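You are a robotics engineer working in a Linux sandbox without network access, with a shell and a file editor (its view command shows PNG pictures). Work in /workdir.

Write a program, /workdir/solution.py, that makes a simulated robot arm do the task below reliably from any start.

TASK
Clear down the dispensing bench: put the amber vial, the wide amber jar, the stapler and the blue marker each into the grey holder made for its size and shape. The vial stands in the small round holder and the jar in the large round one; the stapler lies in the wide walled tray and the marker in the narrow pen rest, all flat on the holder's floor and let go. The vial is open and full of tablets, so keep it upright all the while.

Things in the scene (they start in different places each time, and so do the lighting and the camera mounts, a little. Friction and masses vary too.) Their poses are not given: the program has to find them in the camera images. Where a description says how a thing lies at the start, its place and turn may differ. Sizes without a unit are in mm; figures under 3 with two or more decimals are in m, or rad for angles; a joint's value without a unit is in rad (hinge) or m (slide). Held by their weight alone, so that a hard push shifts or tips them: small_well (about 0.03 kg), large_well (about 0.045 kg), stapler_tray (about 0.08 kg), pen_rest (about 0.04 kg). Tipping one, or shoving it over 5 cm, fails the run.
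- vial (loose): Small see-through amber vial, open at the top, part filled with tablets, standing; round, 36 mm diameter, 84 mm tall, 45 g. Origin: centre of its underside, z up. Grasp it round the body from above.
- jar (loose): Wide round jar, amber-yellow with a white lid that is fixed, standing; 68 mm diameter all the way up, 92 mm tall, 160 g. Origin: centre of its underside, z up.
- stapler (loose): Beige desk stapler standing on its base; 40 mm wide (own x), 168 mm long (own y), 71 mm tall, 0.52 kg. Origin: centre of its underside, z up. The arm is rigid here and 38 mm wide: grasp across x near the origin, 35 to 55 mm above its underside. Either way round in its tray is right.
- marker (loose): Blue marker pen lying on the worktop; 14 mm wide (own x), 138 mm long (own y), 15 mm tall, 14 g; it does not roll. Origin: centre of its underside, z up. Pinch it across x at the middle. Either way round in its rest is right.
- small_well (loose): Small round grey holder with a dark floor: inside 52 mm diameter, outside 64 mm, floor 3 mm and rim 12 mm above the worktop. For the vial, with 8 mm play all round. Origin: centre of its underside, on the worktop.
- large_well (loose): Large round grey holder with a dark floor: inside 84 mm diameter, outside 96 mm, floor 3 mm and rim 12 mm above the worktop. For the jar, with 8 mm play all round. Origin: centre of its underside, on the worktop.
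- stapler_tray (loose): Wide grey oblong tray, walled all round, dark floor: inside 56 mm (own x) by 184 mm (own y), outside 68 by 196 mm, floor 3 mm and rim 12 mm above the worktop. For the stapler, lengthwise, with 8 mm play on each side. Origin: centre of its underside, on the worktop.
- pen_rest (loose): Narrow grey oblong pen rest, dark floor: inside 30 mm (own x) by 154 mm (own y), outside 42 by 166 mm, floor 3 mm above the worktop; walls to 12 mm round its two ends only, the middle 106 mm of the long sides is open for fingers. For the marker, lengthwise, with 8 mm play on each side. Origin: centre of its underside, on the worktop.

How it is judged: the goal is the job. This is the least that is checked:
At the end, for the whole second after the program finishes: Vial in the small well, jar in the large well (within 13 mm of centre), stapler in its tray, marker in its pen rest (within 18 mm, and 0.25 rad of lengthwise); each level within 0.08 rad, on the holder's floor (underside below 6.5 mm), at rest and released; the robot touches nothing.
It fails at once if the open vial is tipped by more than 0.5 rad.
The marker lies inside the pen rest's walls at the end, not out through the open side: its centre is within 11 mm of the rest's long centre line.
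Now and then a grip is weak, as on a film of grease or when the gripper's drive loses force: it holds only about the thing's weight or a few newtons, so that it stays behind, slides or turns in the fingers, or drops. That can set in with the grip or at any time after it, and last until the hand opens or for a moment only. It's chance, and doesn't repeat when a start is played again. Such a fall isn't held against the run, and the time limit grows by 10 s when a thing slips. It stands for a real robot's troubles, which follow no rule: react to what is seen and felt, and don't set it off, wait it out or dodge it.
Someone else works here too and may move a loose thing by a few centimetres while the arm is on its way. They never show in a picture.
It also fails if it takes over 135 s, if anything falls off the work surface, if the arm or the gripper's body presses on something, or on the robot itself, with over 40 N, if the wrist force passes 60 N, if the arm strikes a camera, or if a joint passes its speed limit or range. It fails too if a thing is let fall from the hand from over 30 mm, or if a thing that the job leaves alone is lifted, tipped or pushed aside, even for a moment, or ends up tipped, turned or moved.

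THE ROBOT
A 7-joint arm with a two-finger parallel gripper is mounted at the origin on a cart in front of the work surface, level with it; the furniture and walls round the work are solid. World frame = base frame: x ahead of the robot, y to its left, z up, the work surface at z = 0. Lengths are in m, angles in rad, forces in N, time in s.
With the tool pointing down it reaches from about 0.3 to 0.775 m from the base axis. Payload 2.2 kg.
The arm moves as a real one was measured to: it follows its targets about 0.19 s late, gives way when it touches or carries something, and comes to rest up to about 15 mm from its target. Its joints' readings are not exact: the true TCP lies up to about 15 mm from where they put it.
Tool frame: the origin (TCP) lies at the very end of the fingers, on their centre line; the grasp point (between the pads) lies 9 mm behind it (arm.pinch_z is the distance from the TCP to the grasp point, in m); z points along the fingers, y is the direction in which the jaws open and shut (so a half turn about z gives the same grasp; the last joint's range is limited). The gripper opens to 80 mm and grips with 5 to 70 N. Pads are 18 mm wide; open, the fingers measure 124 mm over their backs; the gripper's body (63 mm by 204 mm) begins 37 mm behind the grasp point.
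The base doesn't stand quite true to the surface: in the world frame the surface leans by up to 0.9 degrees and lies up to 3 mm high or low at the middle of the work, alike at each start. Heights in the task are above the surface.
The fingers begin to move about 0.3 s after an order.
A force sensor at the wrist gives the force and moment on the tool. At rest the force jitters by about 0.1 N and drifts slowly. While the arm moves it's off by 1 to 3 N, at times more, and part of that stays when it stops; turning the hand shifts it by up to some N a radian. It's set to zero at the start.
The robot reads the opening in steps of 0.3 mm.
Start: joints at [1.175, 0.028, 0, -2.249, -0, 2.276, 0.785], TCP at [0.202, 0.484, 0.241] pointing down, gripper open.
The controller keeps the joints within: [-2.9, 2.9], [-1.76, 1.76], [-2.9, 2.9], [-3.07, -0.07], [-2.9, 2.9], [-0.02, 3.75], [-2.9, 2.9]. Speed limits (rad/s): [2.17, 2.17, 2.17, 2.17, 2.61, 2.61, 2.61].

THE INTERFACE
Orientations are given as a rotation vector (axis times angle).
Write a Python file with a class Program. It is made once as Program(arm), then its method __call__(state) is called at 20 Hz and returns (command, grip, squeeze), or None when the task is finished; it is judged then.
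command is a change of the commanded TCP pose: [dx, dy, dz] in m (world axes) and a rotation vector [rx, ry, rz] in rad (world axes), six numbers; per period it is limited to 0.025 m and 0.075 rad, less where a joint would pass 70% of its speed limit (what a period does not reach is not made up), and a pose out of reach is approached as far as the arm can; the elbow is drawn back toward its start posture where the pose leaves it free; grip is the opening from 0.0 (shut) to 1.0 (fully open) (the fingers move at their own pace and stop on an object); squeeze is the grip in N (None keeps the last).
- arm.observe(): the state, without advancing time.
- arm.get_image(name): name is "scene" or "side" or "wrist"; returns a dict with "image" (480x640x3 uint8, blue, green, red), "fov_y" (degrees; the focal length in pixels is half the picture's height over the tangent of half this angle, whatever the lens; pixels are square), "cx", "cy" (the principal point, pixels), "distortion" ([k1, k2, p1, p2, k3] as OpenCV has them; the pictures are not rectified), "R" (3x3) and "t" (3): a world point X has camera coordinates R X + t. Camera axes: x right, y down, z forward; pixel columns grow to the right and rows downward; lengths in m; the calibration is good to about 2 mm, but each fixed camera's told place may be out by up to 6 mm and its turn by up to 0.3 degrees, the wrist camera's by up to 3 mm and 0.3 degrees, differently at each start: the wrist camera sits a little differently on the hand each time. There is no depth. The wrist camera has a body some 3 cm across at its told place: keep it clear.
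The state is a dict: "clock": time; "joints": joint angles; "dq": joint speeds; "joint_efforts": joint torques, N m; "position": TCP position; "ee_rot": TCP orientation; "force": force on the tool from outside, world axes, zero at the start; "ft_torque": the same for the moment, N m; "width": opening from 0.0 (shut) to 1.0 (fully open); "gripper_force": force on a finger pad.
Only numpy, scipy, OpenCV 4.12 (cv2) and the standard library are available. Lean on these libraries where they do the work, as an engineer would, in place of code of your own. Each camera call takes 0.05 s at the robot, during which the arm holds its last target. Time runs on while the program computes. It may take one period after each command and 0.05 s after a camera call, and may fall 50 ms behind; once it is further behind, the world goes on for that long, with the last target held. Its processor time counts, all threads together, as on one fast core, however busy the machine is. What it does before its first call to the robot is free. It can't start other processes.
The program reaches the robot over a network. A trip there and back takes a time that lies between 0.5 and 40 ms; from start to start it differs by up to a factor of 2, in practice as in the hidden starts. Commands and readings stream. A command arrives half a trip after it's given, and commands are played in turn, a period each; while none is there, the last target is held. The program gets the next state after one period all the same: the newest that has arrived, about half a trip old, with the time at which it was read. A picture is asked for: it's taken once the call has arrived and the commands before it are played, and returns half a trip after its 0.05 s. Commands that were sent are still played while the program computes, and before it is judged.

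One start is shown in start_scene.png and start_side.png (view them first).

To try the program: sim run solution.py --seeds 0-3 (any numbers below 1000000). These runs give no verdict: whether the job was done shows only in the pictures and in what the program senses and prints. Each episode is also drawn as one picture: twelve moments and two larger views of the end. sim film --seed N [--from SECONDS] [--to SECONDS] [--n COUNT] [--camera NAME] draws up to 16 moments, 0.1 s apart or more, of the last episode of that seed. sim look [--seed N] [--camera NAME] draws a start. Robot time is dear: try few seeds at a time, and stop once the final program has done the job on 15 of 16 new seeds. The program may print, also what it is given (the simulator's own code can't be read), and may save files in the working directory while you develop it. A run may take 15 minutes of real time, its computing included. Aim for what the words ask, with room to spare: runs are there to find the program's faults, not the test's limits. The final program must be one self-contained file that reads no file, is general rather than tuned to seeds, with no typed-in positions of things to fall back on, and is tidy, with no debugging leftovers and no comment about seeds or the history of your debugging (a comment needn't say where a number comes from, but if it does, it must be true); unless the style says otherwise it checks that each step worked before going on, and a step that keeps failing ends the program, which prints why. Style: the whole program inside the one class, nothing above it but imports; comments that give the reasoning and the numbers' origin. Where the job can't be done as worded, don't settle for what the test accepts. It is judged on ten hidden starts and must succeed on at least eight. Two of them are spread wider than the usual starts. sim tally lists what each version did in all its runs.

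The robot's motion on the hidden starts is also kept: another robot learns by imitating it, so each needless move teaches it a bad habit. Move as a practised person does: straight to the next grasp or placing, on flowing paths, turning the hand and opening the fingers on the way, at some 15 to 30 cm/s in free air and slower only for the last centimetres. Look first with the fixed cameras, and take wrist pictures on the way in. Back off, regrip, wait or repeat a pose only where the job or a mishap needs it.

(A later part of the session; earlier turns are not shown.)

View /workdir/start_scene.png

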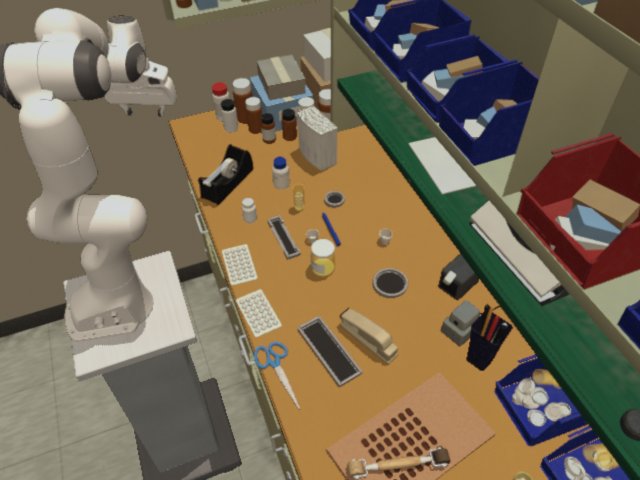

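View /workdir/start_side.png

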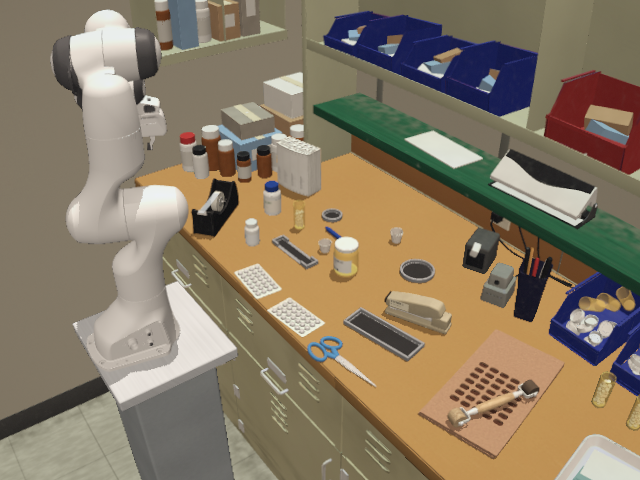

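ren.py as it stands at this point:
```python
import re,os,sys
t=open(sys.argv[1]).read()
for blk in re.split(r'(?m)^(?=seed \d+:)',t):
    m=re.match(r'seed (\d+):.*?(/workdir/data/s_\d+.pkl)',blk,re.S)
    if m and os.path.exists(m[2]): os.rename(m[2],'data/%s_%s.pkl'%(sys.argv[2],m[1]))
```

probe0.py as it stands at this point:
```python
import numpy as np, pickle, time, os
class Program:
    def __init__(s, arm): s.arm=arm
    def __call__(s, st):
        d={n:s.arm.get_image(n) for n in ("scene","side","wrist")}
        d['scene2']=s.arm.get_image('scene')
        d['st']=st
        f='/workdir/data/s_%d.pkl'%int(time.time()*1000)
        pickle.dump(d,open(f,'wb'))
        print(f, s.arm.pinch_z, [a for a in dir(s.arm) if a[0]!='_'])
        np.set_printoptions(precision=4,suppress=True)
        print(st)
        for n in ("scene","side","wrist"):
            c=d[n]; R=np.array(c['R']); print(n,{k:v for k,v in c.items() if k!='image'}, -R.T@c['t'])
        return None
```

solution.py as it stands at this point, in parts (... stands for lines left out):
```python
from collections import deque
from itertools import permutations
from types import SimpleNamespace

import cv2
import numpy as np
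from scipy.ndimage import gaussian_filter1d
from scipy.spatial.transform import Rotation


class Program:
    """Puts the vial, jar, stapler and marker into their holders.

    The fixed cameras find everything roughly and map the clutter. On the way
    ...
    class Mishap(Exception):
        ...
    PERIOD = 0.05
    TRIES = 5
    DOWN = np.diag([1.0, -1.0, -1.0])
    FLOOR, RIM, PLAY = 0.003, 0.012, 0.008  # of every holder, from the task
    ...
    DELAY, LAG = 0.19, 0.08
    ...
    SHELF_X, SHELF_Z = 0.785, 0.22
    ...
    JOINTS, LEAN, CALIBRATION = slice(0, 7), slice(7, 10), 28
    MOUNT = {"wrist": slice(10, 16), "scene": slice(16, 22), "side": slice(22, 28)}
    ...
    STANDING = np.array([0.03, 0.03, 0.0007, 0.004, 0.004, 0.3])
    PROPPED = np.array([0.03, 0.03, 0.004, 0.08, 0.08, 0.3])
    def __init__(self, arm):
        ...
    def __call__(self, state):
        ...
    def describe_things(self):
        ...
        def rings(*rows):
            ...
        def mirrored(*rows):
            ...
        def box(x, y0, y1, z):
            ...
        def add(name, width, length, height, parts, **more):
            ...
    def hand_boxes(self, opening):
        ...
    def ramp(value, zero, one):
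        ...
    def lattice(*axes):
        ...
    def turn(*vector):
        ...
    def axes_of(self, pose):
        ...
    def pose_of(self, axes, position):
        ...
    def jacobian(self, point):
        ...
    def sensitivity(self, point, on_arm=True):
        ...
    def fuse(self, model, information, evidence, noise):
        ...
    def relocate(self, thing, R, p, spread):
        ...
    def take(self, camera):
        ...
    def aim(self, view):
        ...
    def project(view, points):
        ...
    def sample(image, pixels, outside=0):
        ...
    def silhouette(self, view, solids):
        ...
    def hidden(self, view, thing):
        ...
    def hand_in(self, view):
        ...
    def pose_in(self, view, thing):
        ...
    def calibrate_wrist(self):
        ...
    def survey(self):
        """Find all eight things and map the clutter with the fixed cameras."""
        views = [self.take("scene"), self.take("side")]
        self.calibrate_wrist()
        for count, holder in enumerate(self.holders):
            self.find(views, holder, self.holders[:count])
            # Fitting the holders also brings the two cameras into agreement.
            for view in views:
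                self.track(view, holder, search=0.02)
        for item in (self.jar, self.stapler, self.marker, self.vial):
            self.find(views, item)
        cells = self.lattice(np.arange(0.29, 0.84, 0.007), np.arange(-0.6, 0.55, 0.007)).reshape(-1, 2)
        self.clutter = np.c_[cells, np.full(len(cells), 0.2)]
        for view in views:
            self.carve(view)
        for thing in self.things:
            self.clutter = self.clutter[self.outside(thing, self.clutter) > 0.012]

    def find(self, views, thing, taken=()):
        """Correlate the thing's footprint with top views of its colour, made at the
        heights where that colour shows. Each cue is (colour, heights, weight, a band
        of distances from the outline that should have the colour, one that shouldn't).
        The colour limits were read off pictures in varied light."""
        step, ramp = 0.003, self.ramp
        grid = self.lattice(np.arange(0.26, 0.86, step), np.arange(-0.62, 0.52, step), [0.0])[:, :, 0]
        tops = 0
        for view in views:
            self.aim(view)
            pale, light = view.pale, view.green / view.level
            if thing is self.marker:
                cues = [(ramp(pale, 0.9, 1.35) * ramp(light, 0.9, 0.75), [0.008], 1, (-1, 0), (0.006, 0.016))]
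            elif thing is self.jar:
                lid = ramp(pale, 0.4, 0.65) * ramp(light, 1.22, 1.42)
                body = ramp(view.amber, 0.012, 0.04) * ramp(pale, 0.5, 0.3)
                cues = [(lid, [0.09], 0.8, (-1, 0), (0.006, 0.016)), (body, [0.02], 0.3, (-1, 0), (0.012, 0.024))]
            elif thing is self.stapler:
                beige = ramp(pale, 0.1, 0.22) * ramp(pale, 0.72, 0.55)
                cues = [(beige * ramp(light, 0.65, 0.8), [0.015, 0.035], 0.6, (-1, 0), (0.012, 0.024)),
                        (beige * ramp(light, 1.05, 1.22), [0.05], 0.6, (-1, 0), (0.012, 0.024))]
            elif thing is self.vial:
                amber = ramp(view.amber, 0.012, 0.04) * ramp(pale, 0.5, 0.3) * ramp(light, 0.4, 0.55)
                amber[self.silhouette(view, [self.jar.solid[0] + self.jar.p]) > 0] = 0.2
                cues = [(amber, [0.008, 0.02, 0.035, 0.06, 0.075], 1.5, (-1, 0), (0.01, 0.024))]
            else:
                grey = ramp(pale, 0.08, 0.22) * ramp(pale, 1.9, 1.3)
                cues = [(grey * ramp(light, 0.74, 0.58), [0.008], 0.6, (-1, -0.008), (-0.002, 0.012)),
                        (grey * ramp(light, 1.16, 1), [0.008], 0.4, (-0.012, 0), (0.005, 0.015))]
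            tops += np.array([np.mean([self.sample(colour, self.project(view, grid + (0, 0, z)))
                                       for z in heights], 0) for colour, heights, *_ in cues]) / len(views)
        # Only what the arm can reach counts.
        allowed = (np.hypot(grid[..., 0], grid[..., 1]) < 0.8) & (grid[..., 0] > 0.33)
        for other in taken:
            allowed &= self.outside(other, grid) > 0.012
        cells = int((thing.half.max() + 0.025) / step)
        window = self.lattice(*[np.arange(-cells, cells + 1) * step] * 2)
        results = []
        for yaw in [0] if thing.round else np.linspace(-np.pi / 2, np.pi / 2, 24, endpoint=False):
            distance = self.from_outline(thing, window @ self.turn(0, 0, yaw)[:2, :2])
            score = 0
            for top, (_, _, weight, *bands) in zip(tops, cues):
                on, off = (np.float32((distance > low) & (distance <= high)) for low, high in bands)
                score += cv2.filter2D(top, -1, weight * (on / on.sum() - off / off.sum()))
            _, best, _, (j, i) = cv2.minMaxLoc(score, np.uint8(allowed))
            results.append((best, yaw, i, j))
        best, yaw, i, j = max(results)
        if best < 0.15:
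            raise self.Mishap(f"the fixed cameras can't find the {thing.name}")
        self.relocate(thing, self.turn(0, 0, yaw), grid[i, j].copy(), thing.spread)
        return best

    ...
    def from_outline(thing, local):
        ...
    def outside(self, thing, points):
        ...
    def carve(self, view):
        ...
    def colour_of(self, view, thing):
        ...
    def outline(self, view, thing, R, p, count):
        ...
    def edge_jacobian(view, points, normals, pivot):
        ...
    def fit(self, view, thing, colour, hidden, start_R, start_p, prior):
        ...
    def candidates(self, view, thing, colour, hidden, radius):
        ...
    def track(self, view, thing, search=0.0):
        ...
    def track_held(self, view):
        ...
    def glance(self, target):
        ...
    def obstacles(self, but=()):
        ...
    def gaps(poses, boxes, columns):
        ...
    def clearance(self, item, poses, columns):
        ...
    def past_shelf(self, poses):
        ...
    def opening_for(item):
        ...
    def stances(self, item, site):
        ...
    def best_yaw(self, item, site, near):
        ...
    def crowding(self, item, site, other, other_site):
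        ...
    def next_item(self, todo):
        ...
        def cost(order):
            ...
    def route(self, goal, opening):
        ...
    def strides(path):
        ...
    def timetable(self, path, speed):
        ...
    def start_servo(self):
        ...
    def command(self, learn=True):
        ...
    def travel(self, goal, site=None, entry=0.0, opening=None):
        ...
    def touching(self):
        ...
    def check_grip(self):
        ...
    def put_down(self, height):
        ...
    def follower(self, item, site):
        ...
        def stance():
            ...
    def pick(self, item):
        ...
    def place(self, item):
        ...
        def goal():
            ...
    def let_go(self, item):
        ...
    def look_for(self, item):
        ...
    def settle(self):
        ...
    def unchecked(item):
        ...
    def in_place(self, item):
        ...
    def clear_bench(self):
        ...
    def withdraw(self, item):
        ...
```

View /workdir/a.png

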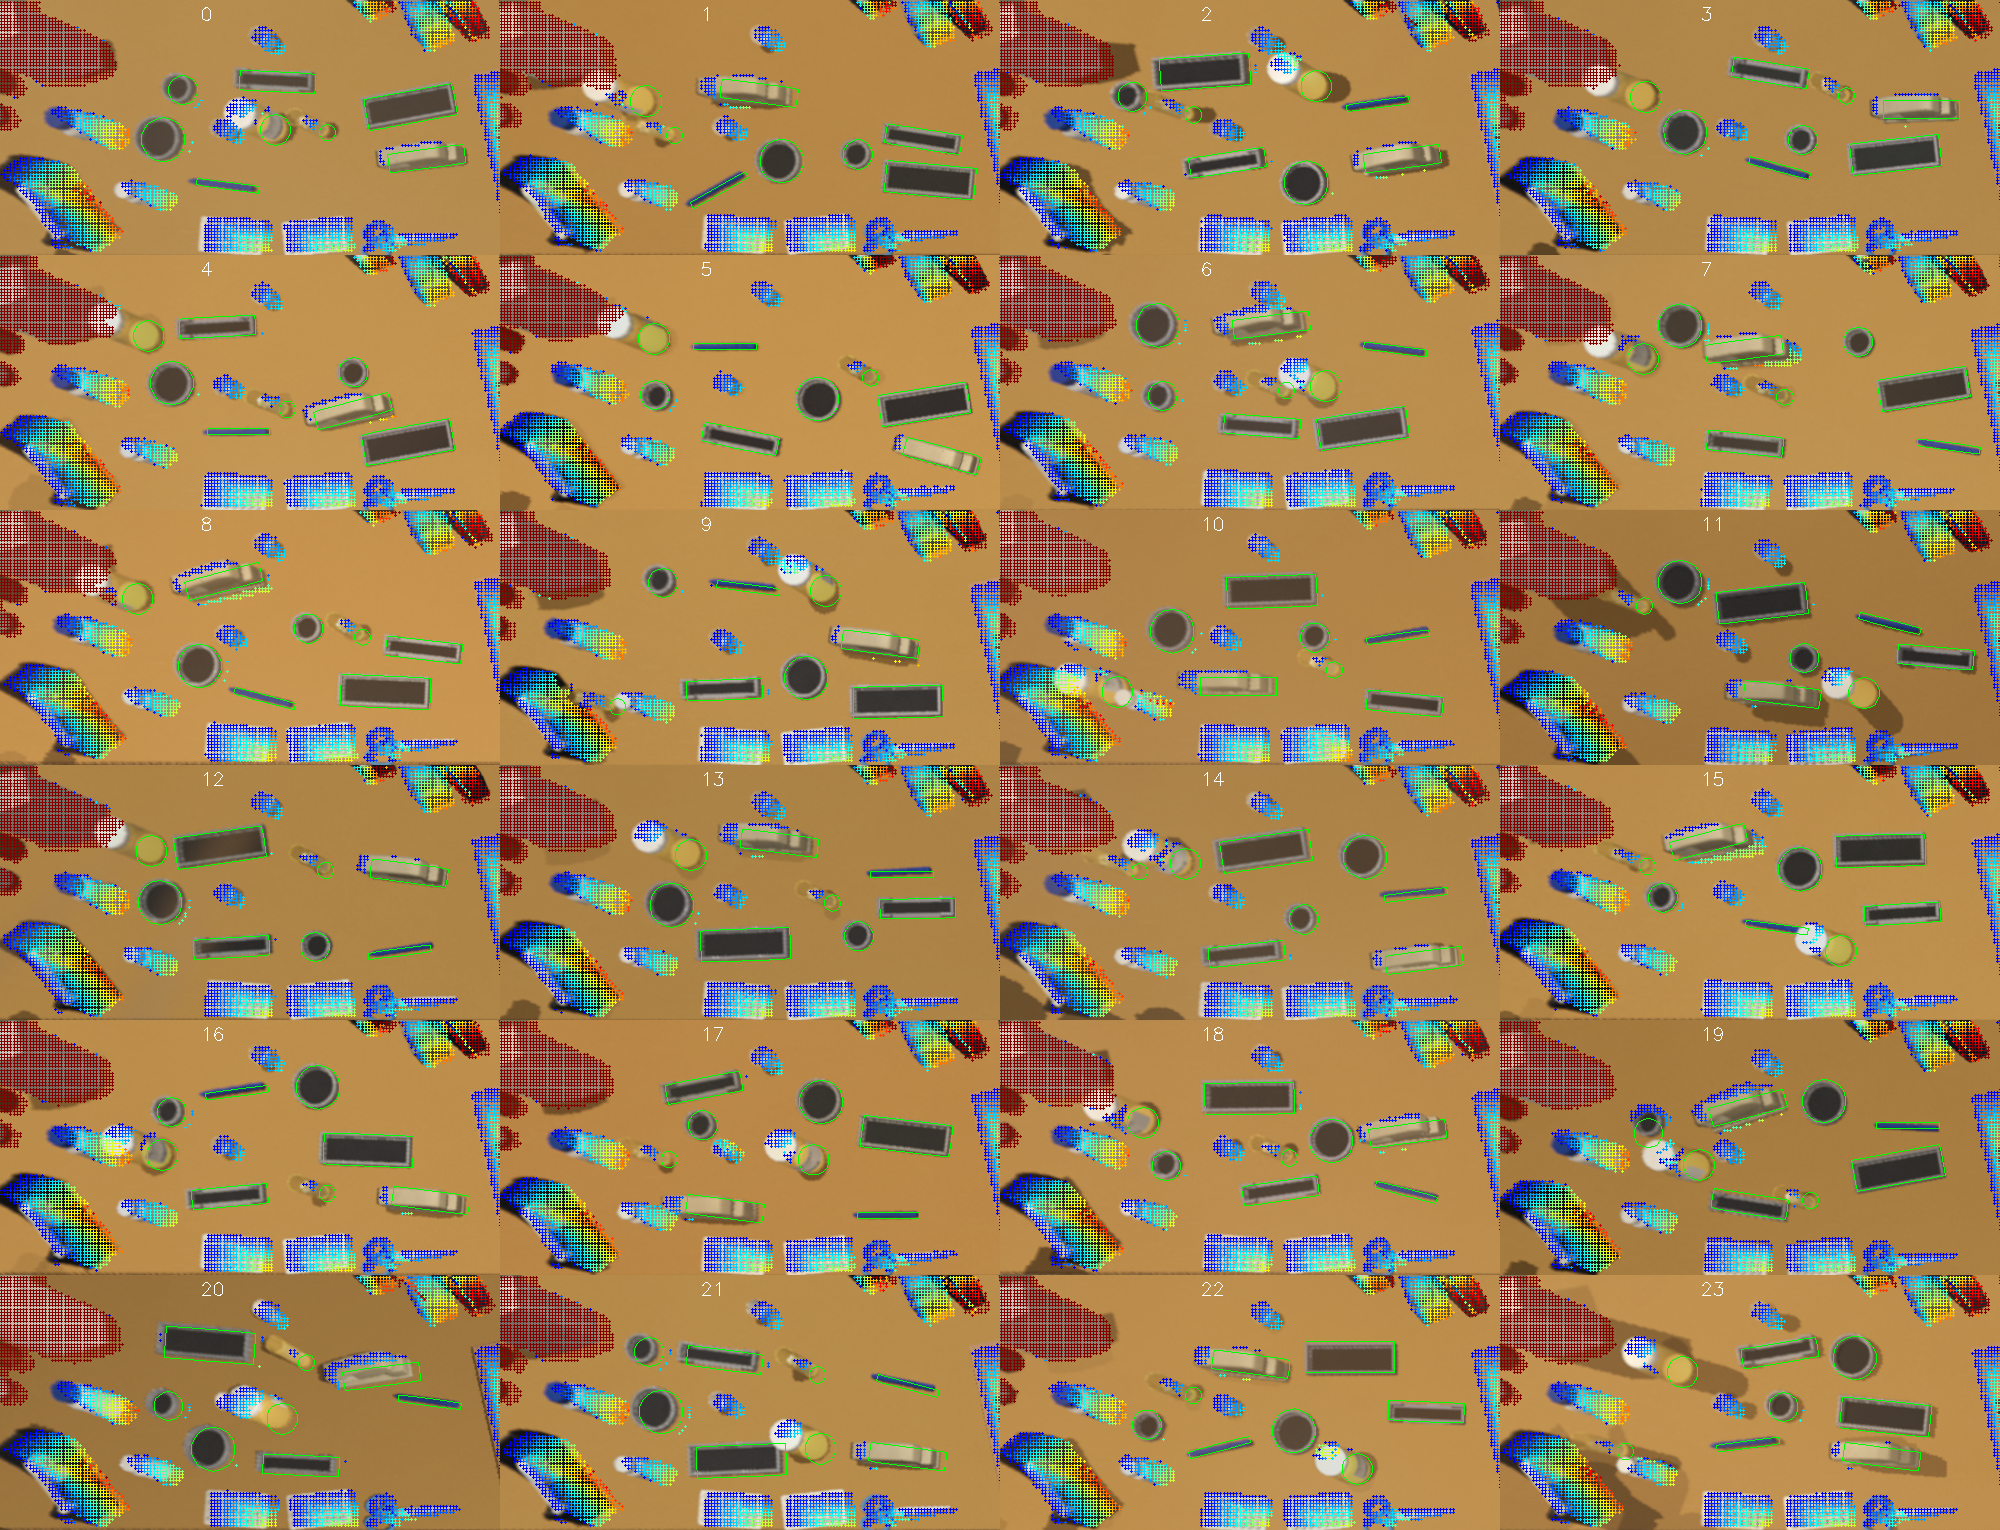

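```bash
cd /workdir; cat > ed.py <<'E'
def rep(*pairs,f='solution.py'):
    t=open(f).read()
    for a,b in zip(pairs[::2],pairs[1::2]):
        assert t.count(a)==1,(t.count(a),a); t=t.replace(a,b)
    open(f,'w').write(t)
E
python3 - <<'E'
from ed import rep
rep('''        self.calibrate_wrist()
        for count''','''        self.calibrate_wrist()
        for item in (self.jar, self.stapler):  # first, as they can hide the rest
            self.find(views, item)
        for count''',
'for item in (self.jar, self.stapler, self.marker, self.vial):','for item in (self.marker, self.vial):',
'''            self.clutter = self.clutter[self.outside(thing, self.clutter) > 0.012]
''','''            self.clutter = self.clutter[self.outside(thing, self.clutter) > 0.012]
        # Slivers under three cells wide are only the fringes of those things.
        plan = self.clutter[:, :2]
        cores = plan[KDTree(plan).query_ball_point(plan, 0.011, return_length=True) == 9]
        self.clutter = self.clutter[KDTree(cores).query(plan)[0] < 0.015]
''',
'from scipy.spatial.transform','from scipy.spatial import KDTree\nfrom scipy.spatial.transform',
'        tops = 0\n','        tops = votes = 0\n',
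'''            tops += np.array([np.mean([self.sample(colour, self.project(view, grid + (0, 0, z)))
                                       for z in heights], 0) for colour, heights, *_ in cues]) / len(views)
''','''            # Where the jar or stapler blocks one camera, the other decides.
            blocked = self.silhouette(view, [part @ item.R.T + item.p for item in (self.jar, self.stapler)
                                             if item is not thing for part in item.solid])
            vote = 1 - np.float32(0.8) * self.sample(blocked, self.project(view, grid + (0, 0, thing.height / 2)))
            votes += vote
            tops += vote * np.array([np.mean([self.sample(colour, self.project(view, grid + (0, 0, z)))
                                              for z in heights], 0) for colour, heights, *_ in cues])
''','zip(tops, cues)','zip(tops / votes, cues)')
E
OPENBLAS_NUM_THREADS=1 python3 off.py 0 24 | cut -c1-150
cat > wrap.py <<'E'

import time as _t, os, pickle
Base=Program
class Program(Base):
    def __init__(s,arm):
        s.dir='/workdir/data/s_%d.pkl'%int(_t.time()*1e6); os.mkdir(s.dir); print(s.dir)
        s.f=open(s.dir+'/log','w',buffering=1); s.n=0
        np.set_printoptions(precision=1,suppress=True,linewidth=250)
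        class A:
            pinch_z=arm.pinch_z
            def get_image(_,n):
                c=arm.get_image(n); s.n+=1; s.shot=c; return c
        super().__init__(A())
    def L(s,*a): print('%.2f'%s.clock,*a,file=s.f)
    def V(s,v,k=1000): return '['+' '.join('%.1f'%(x*k) for x in v)+']'
    def __call__(s,st):
        t=_t.process_time(); r=super().__call__(st); t=_t.process_time()-t
        if hasattr(s,'bias'): s.L('T',s.V(s.hand),'tg',s.V(s.target[:4]),'b',s.V(s.bias),'dr',s.V(s.drift[:4]),'F',s.V(st['force'],1),'w %.1f/%.0f g %.1f cpu %d'%(s.width*1000,s.opening*1000,st['gripper_force'],t*1000))
        if r is None: s.L('E errors',s.V(s.errors))
        return r
    def take(s,c):
        v=super().take(c); v.n=s.n; v.name=c
        pickle.dump((s.shot,v.R,v.place,[(t.name,*(s.pose_in(v,t))) for t in s.things],s.state,s.held and s.held.name),open(s.dir+'/im%03d'%s.n,'wb')); return v
    def fit(s,v,t,*a):
        f=super().fit(v,t,*a); s.q.append('%.2f/%.2f'%(f.quality,f.visible) if f else '-'); return f
    def track(s,v,t,search=0.):
        s.q=[]; p=t.p; r=super().track(v,t,search)
        if search or r: s.L('V' if search else 'v',v.n,v.name,t.name,r,s.V(t.p),s.V(Rotation.from_matrix(t.R).as_rotvec()),'d',s.V(t.p-p),*s.q)
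        if r and getattr(t,'released',None): s.L('E check',t.name,s.V((t.p-t.holder.p)@t.holder.R),'tilt %.3f'%np.arccos(min(1,t.R[2,2])),'yaw %.3f'%(0 if t.round else t.R[:,0]@t.holder.R[:,1]),s.in_place(t))
        return r
    def track_held(s,v):
        s.q=[]; b=super().track_held(v); ax,pl=s.hand_in(v)
        s.L('H',v.n,s.V(s.grip_p),s.V(s.grip_R[:2,2]),b and (s.V(ax.T@(b.p-pl)),s.V((ax.T@b.R)[:2,2])),*s.q); return b
    def travel(s,*a,**k):
        r=yield from super().travel(*a,**k); s.L('e arrived',r); return r
for _n in ('pick','place','look_for','withdraw','let_go'):
    def _w(s,i,*a,_n=_n):
        s.L('e',_n,i.name)
        try: return (yield from getattr(Base,_n)(s,i,*a))
        except s.Mishap as m: s.L('E MISHAP',m); raise
    setattr(Program,_n,_w)
E
cat > go.sh <<'E'
cd /workdir; cat solution.py wrap.py > dev.py; sim run dev.py --seeds $1 > out.txt
for s in $(grep -oP '^seed \K\d+(?=:)' out.txt); do rm -rf data/run_$s.pkl; done
python3 ren.py out.txt run; grep -v -e '/data/s_' -e 'printed:' out.txt | sed 's/peaks (.*limit)://'
for s in $(grep -oP '^seed \K\d+(?=:)' out.txt); do echo == $s; grep ' E ' data/run_$s.pkl/log | grep -v errors; done
E
bash go.sh 10; grep -v ' T ' data/run_10.pkl/log | grep -v ' v '
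```

```text
0 0.78 0.670.750.80++0.78++0.72++0.74 + + 0.80 0.72 3489 jar[(30,12),(13,12)] mar[(-7,12),(-28,12)] sta[(30,12),(24,12)] via[(30,12),(30,12)]
1 0.70 0.820.750.84++0.85++0.80++0.81 + + 0.89 0.88 3449 jar[(-5,12),(30,12)] via[(19,12),(30,12)] mar[(-9,12),(30,12)] sta[(18,12),(27,12)]
2 0.71 0.860.660.71++0.80++0.70++0.76 + + 0.90 0.86 3502 via[(30,12),(-1,12)] jar[(22,12),(30,12)] sta[(30,12),(30,12)] mar[(30,12),(-5,12)]
3 0.69 0.890.700.84++0.78++0.75++0.74 + + 0.81 0.77 3414 jar[(4,12),(30,12)] mar[(15,12),(-16,12)] via[(18,12),(30,12)] sta[(30,12),(30,12)]
4 0.73 0.860.690.85++0.80++0.73++0.80 + + 0.75 0.78 3371 jar[(6,12),(22,12)] mar[(-19,12),(18,12)] sta[(30,12),(9,12)] via[(30,12),(30,12)]
5 0.72 0.830.790.86++0.85++0.78++0.74 + + 0.83 0.76 3350 jar[(14,12),(30,12)] sta[(18,12),(30,12)] via[(20,12),(7,12)] mar[(-7,12),(-4,12)]
6 0.69 0.880.540.83++0.77++0.73++0.73 + + 0.84 0.69 3461 via[(16,12),(4,12)] jar[(27,12),(19,12)] sta[(-5,12),(21,12)] mar[(18,12),(8,12)]
7 0.70 0.720.590.85++0.81++0.81++0.78 + + 0.78 0.73 3394 jar[(13,12),(30,12)] via[(30,12),(30,12)] mar[(9,12),(-8,12)] sta[(18,12),(30,12)]
8 0.71 0.780.630.75++0.79++0.71++0.73 + + 0.69 0.83 3327 jar[(-6,12),(30,12)] mar[(-11,12),(30,12)] via[(30,12),(30,12)] sta[(30,12),(11,12)]
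9 0.74 0.830.730.82++0.82++0.69++0.73 + + 0.81 0.75 3422 via[(-5,12),(30,12)] mar[(-4,12),(-4,12)] jar[(30,12),(30,12)] sta[(30,12),(9,12)]
10 0.69 0.790.810.78++0.67++0.78++0.64 + + 0.78 0.98 3518 jar[(-9,12),(24,12)] sta[(18,12),(16,12)] via[(30,12),(30,12)] mar[(30,12),(-11,12)]
11 0.69 0.800.690.67++0.78++0.78++0.79 + + 0.80 0.92 3535 sta[(18,12),(21,12)] mar[(24,12),(30,12)] jar[(27,12),(30,12)] via[(4,12),(30,12)]
12 0.76 0.820.680.75++0.81++0.76++0.83 + + 0.85 0.81 3387 jar[(11,12),(11,12)] sta[(30,12),(21,12)] via[(30,12),(30,12)] mar[(-2,12),(-7,12)]
13 0.69 0.910.690.85++0.80++0.77++0.83 + + 0.82 0.86 3492 jar[(30,12),(15,12)] sta[(-1,12),(17,12)] via[(30,12),(30,12)] mar[(30,12),(30,12)]
14 0.70 0.610.850.76++0.84++0.73++0.75 + + 0.78 0.90 3497 via[(3,12),(30,12)] sta[(14,12),(12,12)] jar[(15,12),(30,12)] mar[(30,12),(-7,12)]
15 0.69 0.890.570.79++0.84++0.78++0.76 + + 0.66 0.92 3440 via[(12,12),(15,12)] mar[(16,12),(30,12)] jar[(27,12),(30,12)] sta[(25,12),(30,12)]
16 0.70 0.730.750.85++0.83++0.75++0.76 + + 0.88 0.82 3432 jar[(9,12),(30,12)] sta[(26,12),(30,12)] via[(30,12),(30,12)] mar[(5,12),(-10,12)]
17 0.69 0.690.770.82++0.85++0.76++0.76 + + 0.81 0.96 3454 sta[(6,12),(30,12)] mar[(-17,12),(15,12)] via[(16,12),(23,12)] jar[(30,12),(30,12)]
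18 0.71 0.650.730.81++0.82++0.74++0.71 + + 0.77 0.73 3459 via[(30,12),(15,12)] jar[(2,12),(30,12)] sta[(30,12),(17,12)] mar[(17,12),(17,12)]
19 0.70 0.760.570.80++0.85++0.84++0.71 + + 0.79 0.99 3523 jar[(16,12),(30,12)] mar[(21,12),(-2,12)] via[(30,12),(12,12)] sta[(-4,12),(30,12)]
20 0.68 0.860.760.78++0.78++0.76++0.67 + + 0.85 1.09 3595 jar[(28,12),(30,12)] sta[(-4,12),(30,12)] mar[(30,12),(-4,12)] via[(30,12),(4,12)]
21 0.69 0.770.740.65++0.79++0.75++0.72 + + 0.78 0.87 3393 sta[(18,12),(9,12)] jar[(27,12),(12,12)] mar[(30,12),(-1,12)] via[(20,12),(8,12)]
22 0.75 0.780.650.85++0.83++0.76++0.76 + + 0.72 0.81 3447 via[(29,12),(-1,12)] mar[(5,12),(30,12)] jar[(7,12),(30,12)] sta[(18,12),(30,12)]
23 0.76 0.850.770.84++0.86++0.73++0.80 + + 0.81 0.60 3449 mar[(-19,12),(-20,12)] via[(-5,12),(30,12)] jar[(30,12),(30,12)] sta[(18,12),(30,12)]
seed 10: ran (28.02 s, 0.82 s of it while the program computed)
   {'wrist_N': 8.62, 'joint_speed': 0.43}
    All four things were seen in their holders.
seed 10 drawn, picture: /workdir/pics/film_34_10.png
1 run
== 10
8.24 E check jar [-0.6 0.8 2.3] tilt 0.004 yaw 0.000 True
13.82 E check stapler [0.3 1.5 2.3] tilt 0.032 yaw 0.005 True
19.62 E check vial [-2.6 -0.2 3.7] tilt 0.006 yaw 0.000 True
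25.86 E check marker [-7.8 2.3 5.7] tilt 0.025 yaw -0.006 True
26.62 E check marker [-6.6 2.2 5.8] tilt 0.018 yaw -0.006 True
0.00 V 1 scene stapler tray True [663.5 -48.3 0.0] [0.4 0.0 35.9] d [4.5 -1.3 0.0] 0.98/1.00 0.98/1.00 0.98/1.00 0.98/1.00
0.00 V 2 side stapler tray True [660.7 -46.9 0.0] [0.9 0.0 36.0] d [-2.7 1.4 -0.0] 0.98/1.00
0.00 V 1 scene large well True [573.0 171.8 0.0] [0.2 -0.0 -0.4] d [1.0 2.8 0.0] 0.99/1.00 0.99/1.00 0.99/1.00 0.99/1.00
0.00 V 2 side large well True [573.2 171.3 0.1] [0.5 -0.1 0.4] d [0.2 -0.5 0.1] 0.98/0.92
0.00 V 1 scene pen rest True [414.0 -340.6 0.0] [0.2 0.0 -102.4] d [1.0 0.4 0.0] 0.99/1.00 0.99/1.00 0.99/1.00 0.99/1.00
0.00 V 2 side pen rest True [414.3 -340.7 0.1] [0.4 0.1 -103.1] d [0.3 -0.0 0.0] 0.99/1.00
0.00 V 1 scene small well True [559.3 -143.1 -0.0] [-0.0 0.0 -0.1] d [2.3 2.9 -0.0] 0.99/1.00 0.99/1.00 0.99/1.00 0.75/1.00
0.00 V 2 side small well True [559.2 -143.0 -0.0] [-0.1 0.0 -2.0] d [-0.1 0.2 -0.0] 0.50/1.00 0.50/1.00 0.50/1.00 0.50/1.00
1.10 e pick jar
1.55 V 4 wrist jar False [443.0 295.0 0.0] [0.0 0.0 0.0] d [0.0 0.0 0.0] - 0.10/0.74 0.10/0.57 0.92/0.23
1.83 V 5 wrist jar True [438.7 275.5 0.2] [-0.1 0.1 -0.7] d [-4.3 -19.5 0.2] 0.03/1.00 0.87/1.00 0.25/0.37 0.06/0.36
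2.12 V 6 wrist jar True [440.0 276.9 0.5] [-0.1 -0.2 -1.2] d [-0.3 0.2 0.2] 0.99/0.92
2.40 V 7 wrist jar True [439.9 277.2 0.9] [-0.3 -0.1 -0.2] d [-0.2 0.5 0.3] 0.88/1.00
2.68 V 8 wrist jar True [439.9 277.2 1.3] [-0.3 0.1 -0.1] d [-0.1 0.3 0.3] 0.97/1.00
2.97 V 9 wrist jar True [439.8 277.3 1.6] [-0.2 0.3 -0.3] d [-0.2 0.1 0.2] 0.79/1.00
3.25 V 10 wrist jar True [439.7 277.1 1.7] [0.3 0.3 -0.1] d [-0.2 -0.0 0.2] 0.75/1.00
3.73 e arrived False
4.33 e place jar
4.78 H 11 [-2.0 -0.0 60.8] [3.0 0.0] ('[-0.9 0.0 58.5]', '[9.7 0.3]') 0.86/0.24
4.78 V 11 wrist large well True [570.8 155.4 0.4] [3.5 2.1 0.5] d [0.0 -0.3 0.0] 0.90/0.33
5.07 H 12 [-2.0 -0.0 60.8] [3.0 0.0] ('[-0.9 0.0 58.5]', '[9.7 0.4]') 0.86/0.24
5.07 V 12 wrist large well True [570.9 155.2 0.4] [3.5 2.2 0.6] d [0.1 -0.2 -0.0] 0.98/0.80
5.35 H 13 [-2.0 -0.0 60.8] [3.0 0.0] ('[-1.1 0.0 58.9]', '[8.9 0.1]') 0.85/0.23
5.35 V 13 wrist large well True [570.9 155.1 0.4] [3.5 2.2 0.5] d [-0.0 -0.0 0.0] 0.99/1.00
5.63 H 14 [-2.0 -0.0 60.8] [3.0 0.0] ('[-1.4 -0.1 59.6]', '[7.3 -0.8]') 0.78/0.20
5.63 V 14 wrist large well True [571.1 155.2 0.5] [3.5 2.1 0.4] d [-0.0 0.0 0.0] 0.99/1.00
5.96 H 15 [-2.0 -0.0 60.8] [3.0 0.0] ('[-0.9 0.0 58.4]', '[10.0 0.5]') 0.86/0.24
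5.96 V 15 wrist large well True [571.0 155.3 0.5] [3.6 2.2 0.1] d [-0.1 0.1 0.0] 0.98/0.76
6.24 H 16 [-2.0 -0.0 60.8] [3.0 0.0] ('[-0.9 0.0 58.5]', '[9.9 0.3]') 0.86/0.24
6.24 V 16 wrist large well True [570.8 155.4 0.5] [3.9 2.3 0.0] d [-0.2 0.1 0.0] 0.98/0.64
6.53 H 17 [-2.0 -0.0 60.8] [3.0 0.0] ('[-1.0 0.0 58.8]', '[9.2 0.2]') 0.86/0.24
6.53 V 17 wrist large well True [570.7 155.5 0.6] [4.1 2.5 -0.1] d [-0.1 0.1 0.0] 0.98/0.67
6.81 H 18 [-2.0 -0.0 60.8] [3.0 0.0] ('[-1.0 0.0 58.6]', '[9.6 0.3]') 0.86/0.24
6.81 V 18 wrist large well True [570.6 155.5 0.6] [4.2 2.6 -0.0] d [-0.1 0.0 0.0] 0.95/0.63
7.19 e arrived False
7.44 e let_go jar
7.84 e pick stapler
8.24 V 19 wrist stapler False [455.0 28.0 0.0] [0.0 0.0 0.0] d [0.0 0.0 0.0]
8.24 V 19 wrist jar True [570.0 156.3 2.9] [-3.5 -0.4 -1.2] d [-0.3 1.6 -0.1] 0.97/0.46
8.24 E check jar [-0.6 0.8 2.3] tilt 0.004 yaw 0.000 True
8.57 V 20 wrist stapler False [455.0 28.0 0.0] [0.0 0.0 0.0] d [0.0 0.0 0.0]
8.85 V 21 wrist stapler True [449.4 18.3 0.0] [0.2 -0.1 -3.3] d [-5.6 -9.7 0.0] 0.05/0.51 0.92/0.48 0.92/0.48 0.71/0.43 0.09/0.53
9.13 V 22 wrist stapler True [449.6 19.3 0.4] [1.0 -0.6 -4.7] d [0.5 0.7 0.3] 0.92/0.78
9.42 V 23 wrist stapler True [450.3 19.3 0.7] [-0.1 0.1 -4.1] d [0.7 -0.0 0.3] 0.85/1.00
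9.70 V 24 wrist stapler True [450.3 19.2 0.7] [-0.9 -0.0 -3.7] d [0.0 -0.1 -0.0] 0.93/1.00
10.38 e arrived False
11.08 e place stapler
11.48 H 25 [0.4 0.0 41.5] [-1.4 -0.0] ('[1.0 0.0 39.2]', '[15.6 0.7]') 0.72/0.49
11.48 V 25 wrist stapler tray False [658.4 -60.2 -0.9] [-0.4 1.8 33.7] d [0.0 0.0 0.0]
11.77 H 26 [-0.2 0.1 38.7] [45.6 -0.2] ('[-0.2 0.1 38.7]', '[45.6 -0.2]') 0.80/0.48
11.77 V 26 wrist stapler tray False [658.4 -60.2 -0.9] [-0.4 1.8 33.7] d [0.0 0.0 0.0] 0.85/0.26
12.05 H 27 [-0.2 0.1 38.7] [45.6 -0.2] ('[-0.5 0.1 38.5]', '[55.6 0.1]') 0.81/0.49
12.05 V 27 wrist stapler tray True [659.2 -60.5 -1.2] [0.2 1.9 35.9] d [0.8 -0.3 -0.3] 0.97/0.82
12.33 H 28 [-0.2 0.1 38.7] [45.6 -0.2] ('[-0.7 0.1 38.4]', '[61.1 -0.5]') 0.81/0.49
12.33 V 28 wrist stapler tray True [659.4 -60.6 -1.3] [0.2 1.9 36.9] d [0.2 -0.0 -0.1] 0.97/0.72
12.62 H 29 [-0.2 0.1 38.7] [45.6 -0.2] ('[-0.6 0.0 38.6]', '[57.9 -0.8]') 0.78/0.49
12.62 V 29 wrist stapler tray True [659.2 -60.5 -1.3] [0.3 1.9 37.5] d [-0.1 0.0 -0.0] 0.54/0.43 0.54/0.43 0.00/0.32 -0.00/0.48
12.90 H 30 [-0.2 0.1 38.7] [45.6 -0.2] ('[-0.7 -0.0 38.4]', '[60.7 -1.1]') 0.80/0.49
12.90 V 30 wrist stapler tray True [659.1 -60.5 -1.3] [0.4 1.9 38.5] d [-0.1 0.0 -0.0] 0.92/0.40
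13.03 e arrived True
13.03 e let_go stapler
13.43 e pick vial
13.82 V 31 wrist vial False [488.0 -185.0 0.0] [0.0 0.0 0.0] d [0.0 0.0 0.0]
13.82 V 31 wrist stapler True [659.5 -59.0 0.9] [-26.5 18.6 44.6] d [0.8 0.5 -2.1] 0.86/0.80
13.82 E check stapler [0.3 1.5 2.3] tilt 0.032 yaw 0.005 True
14.11 V 32 wrist vial False [488.0 -185.0 0.0] [0.0 0.0 0.0] d [0.0 0.0 0.0]
14.39 V 33 wrist vial False [488.0 -185.0 0.0] [0.0 0.0 0.0] d [0.0 0.0 0.0] - - - -
14.68 V 34 wrist vial False [488.0 -185.0 0.0] [0.0 0.0 0.0] d [0.0 0.0 0.0] 0.78/0.34 0.83/0.34 0.24/0.93 0.08/1.00
14.96 V 35 wrist vial True [487.7 -195.1 -0.7] [1.0 -0.1 -0.5] d [-0.3 -10.1 -0.7] 0.96/1.00 0.96/1.00 0.10/1.00 0.08/1.00
15.24 V 36 wrist vial True [487.8 -195.3 -0.8] [1.2 -0.1 -0.0] d [-0.0 -0.2 -0.2] 0.94/1.00
15.53 V 37 wrist vial True [487.8 -195.3 -0.9] [1.2 -0.0 0.1] d [-0.0 -0.1 -0.1] 0.94/1.00
16.01 e arrived False
16.71 e place vial
17.16 H 38 [0.8 -0.0 54.2] [-3.1 0.0] None - - 0.00/0.48
17.16 V 38 wrist small well True [558.6 -155.4 -1.0] [1.4 1.1 0.2] d [0.1 -0.0 -0.0] 0.99/1.00
17.44 H 39 [0.8 -0.0 54.2] [-3.1 0.0] None - - 0.00/0.48
17.44 V 39 wrist small well True [558.7 -155.4 -1.0] [1.4 1.1 0.2] d [0.1 0.0 -0.0] 0.99/1.00
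17.73 H 40 [0.8 -0.0 54.2] [-3.1 0.0] None - - 0.00/0.39
17.73 V 40 wrist small well True [558.6 -155.5 -1.0] [1.5 1.1 0.2] d [-0.1 -0.1 -0.0] 0.98/0.71
18.01 H 41 [0.8 -0.0 54.2] [-3.1 0.0] None - - 0.00/0.48
18.01 V 41 wrist small well True [558.5 -155.5 -1.1] [1.5 1.2 0.3] d [-0.1 -0.1 -0.0] 0.98/0.70
18.33 H 42 [0.8 -0.0 54.2] [-3.1 0.0] None - - 0.00/0.42
18.33 V 42 wrist small well True [558.4 -155.5 -1.1] [1.6 1.2 0.4] d [-0.1 0.0 -0.0] 0.98/0.72
18.57 e arrived False
18.82 e let_go vial
19.22 e pick marker
19.62 V 43 wrist marker False [560.0 -326.0 0.0] [0.0 0.0 130.9] d [0.0 0.0 0.0]
19.62 V 43 wrist vial True [555.8 -155.8 2.6] [6.0 -0.5 -2.5] d [0.6 -0.0 -0.4] 0.98/0.57
19.62 E check vial [-2.6 -0.2 3.7] tilt 0.006 yaw 0.000 True
19.90 V 44 wrist marker False [560.0 -326.0 0.0] [0.0 0.0 130.9] d [0.0 0.0 0.0] 0.78/0.42 0.78/0.42 0.78/0.42 0.36/0.41 0.58/0.41
20.18 V 45 wrist marker True [559.1 -335.3 -0.1] [-0.1 -0.1 193.5] d [-0.9 -9.3 -0.1] 0.92/0.79 0.92/0.79 0.92/0.79 0.27/0.78 0.27/0.74
20.47 V 46 wrist marker True [559.2 -335.4 -0.5] [1.0 -0.1 193.2] d [0.1 -0.3 -0.4] 0.79/1.00
20.79 V 47 wrist marker True [559.5 -335.5 -0.8] [1.2 -0.1 193.5] d [0.3 -0.1 -0.3] 0.74/0.80
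21.07 V 48 wrist marker True [559.6 -335.5 -0.9] [0.7 -0.2 193.9] d [0.1 -0.0 -0.2] 0.92/0.79
21.36 V 49 wrist marker True [559.6 -335.5 -1.0] [0.4 -0.2 194.1] d [-0.0 -0.0 -0.1] 0.92/0.81
21.69 e arrived False
22.34 e place marker
22.74 H 50 [1.3 0.0 3.5] [-1.9 -0.0] ('[2.6 -0.3 1.2]', '[10.9 -0.1]') 0.92/0.46
22.74 V 50 wrist pen rest False [413.7 -351.7 0.0] [-0.8 -1.6 -100.0] d [0.0 0.0 0.0]
23.02 H 51 [1.3 0.0 3.5] [-1.9 -0.0] ('[2.6 -0.3 0.8]', '[14.4 -0.1]') 0.92/0.46
23.02 V 51 wrist pen rest False [413.7 -351.7 0.0] [-0.8 -1.6 -100.0] d [0.0 0.0 0.0]
23.31 H 52 [1.3 0.0 3.5] [-1.9 -0.0] ('[2.6 -0.3 1.4]', '[-0.9 -0.1]') 0.92/0.46
23.31 V 52 wrist pen rest True [413.5 -351.5 0.0] [-2.0 -2.8 -99.3] d [-0.2 0.2 -0.0] 0.95/0.82
23.59 H 53 [1.3 0.0 3.5] [-1.9 -0.0] ('[2.8 -0.1 -0.7]', '[3.3 0.0]') 0.92/0.46
23.59 V 53 wrist pen rest True [413.6 -351.4 0.0] [-1.7 -2.8 -100.2] d [0.1 0.1 0.0] 0.97/0.60
23.88 H 54 [1.3 0.0 3.5] [-1.9 -0.0] ('[2.8 -0.0 -0.8]', '[2.8 0.1]') 0.92/0.46
23.88 V 54 wrist pen rest True [413.6 -351.3 0.0] [-1.6 -2.7 -100.7] d [-0.0 0.1 -0.0] 0.86/0.59
24.16 e arrived False
25.01 e let_go marker
25.41 e withdraw marker
25.86 V 55 wrist marker True [406.0 -348.3 5.7] [4.1 24.2 -106.4] d [-6.2 0.1 2.7] -0.00/0.74 0.92/0.61 0.00/0.71 0.00/0.66 0.00/0.71
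25.86 E check marker [-7.8 2.3 5.7] tilt 0.025 yaw -0.006 True
26.32 e arrived False
26.62 V 57 wrist marker True [407.3 -348.5 5.7] [13.4 12.1 -107.1] d [1.3 -0.2 0.1] 0.86/1.00
26.62 E check marker [-6.6 2.2 5.8] tilt 0.018 yaw -0.006 True
26.62 E errors [1.4 -4.2 6.6 -8.1 26.5 0.8 -0.9 -0.9 6.6 -1.5 0.1 -0.2 0.7 1.9 3.5 1.8 0.7 4.8 -1.8 -3.3 -0.4 -1.2 4.6 3.5 -3.7 -1.5 3.1 -1.3]
```

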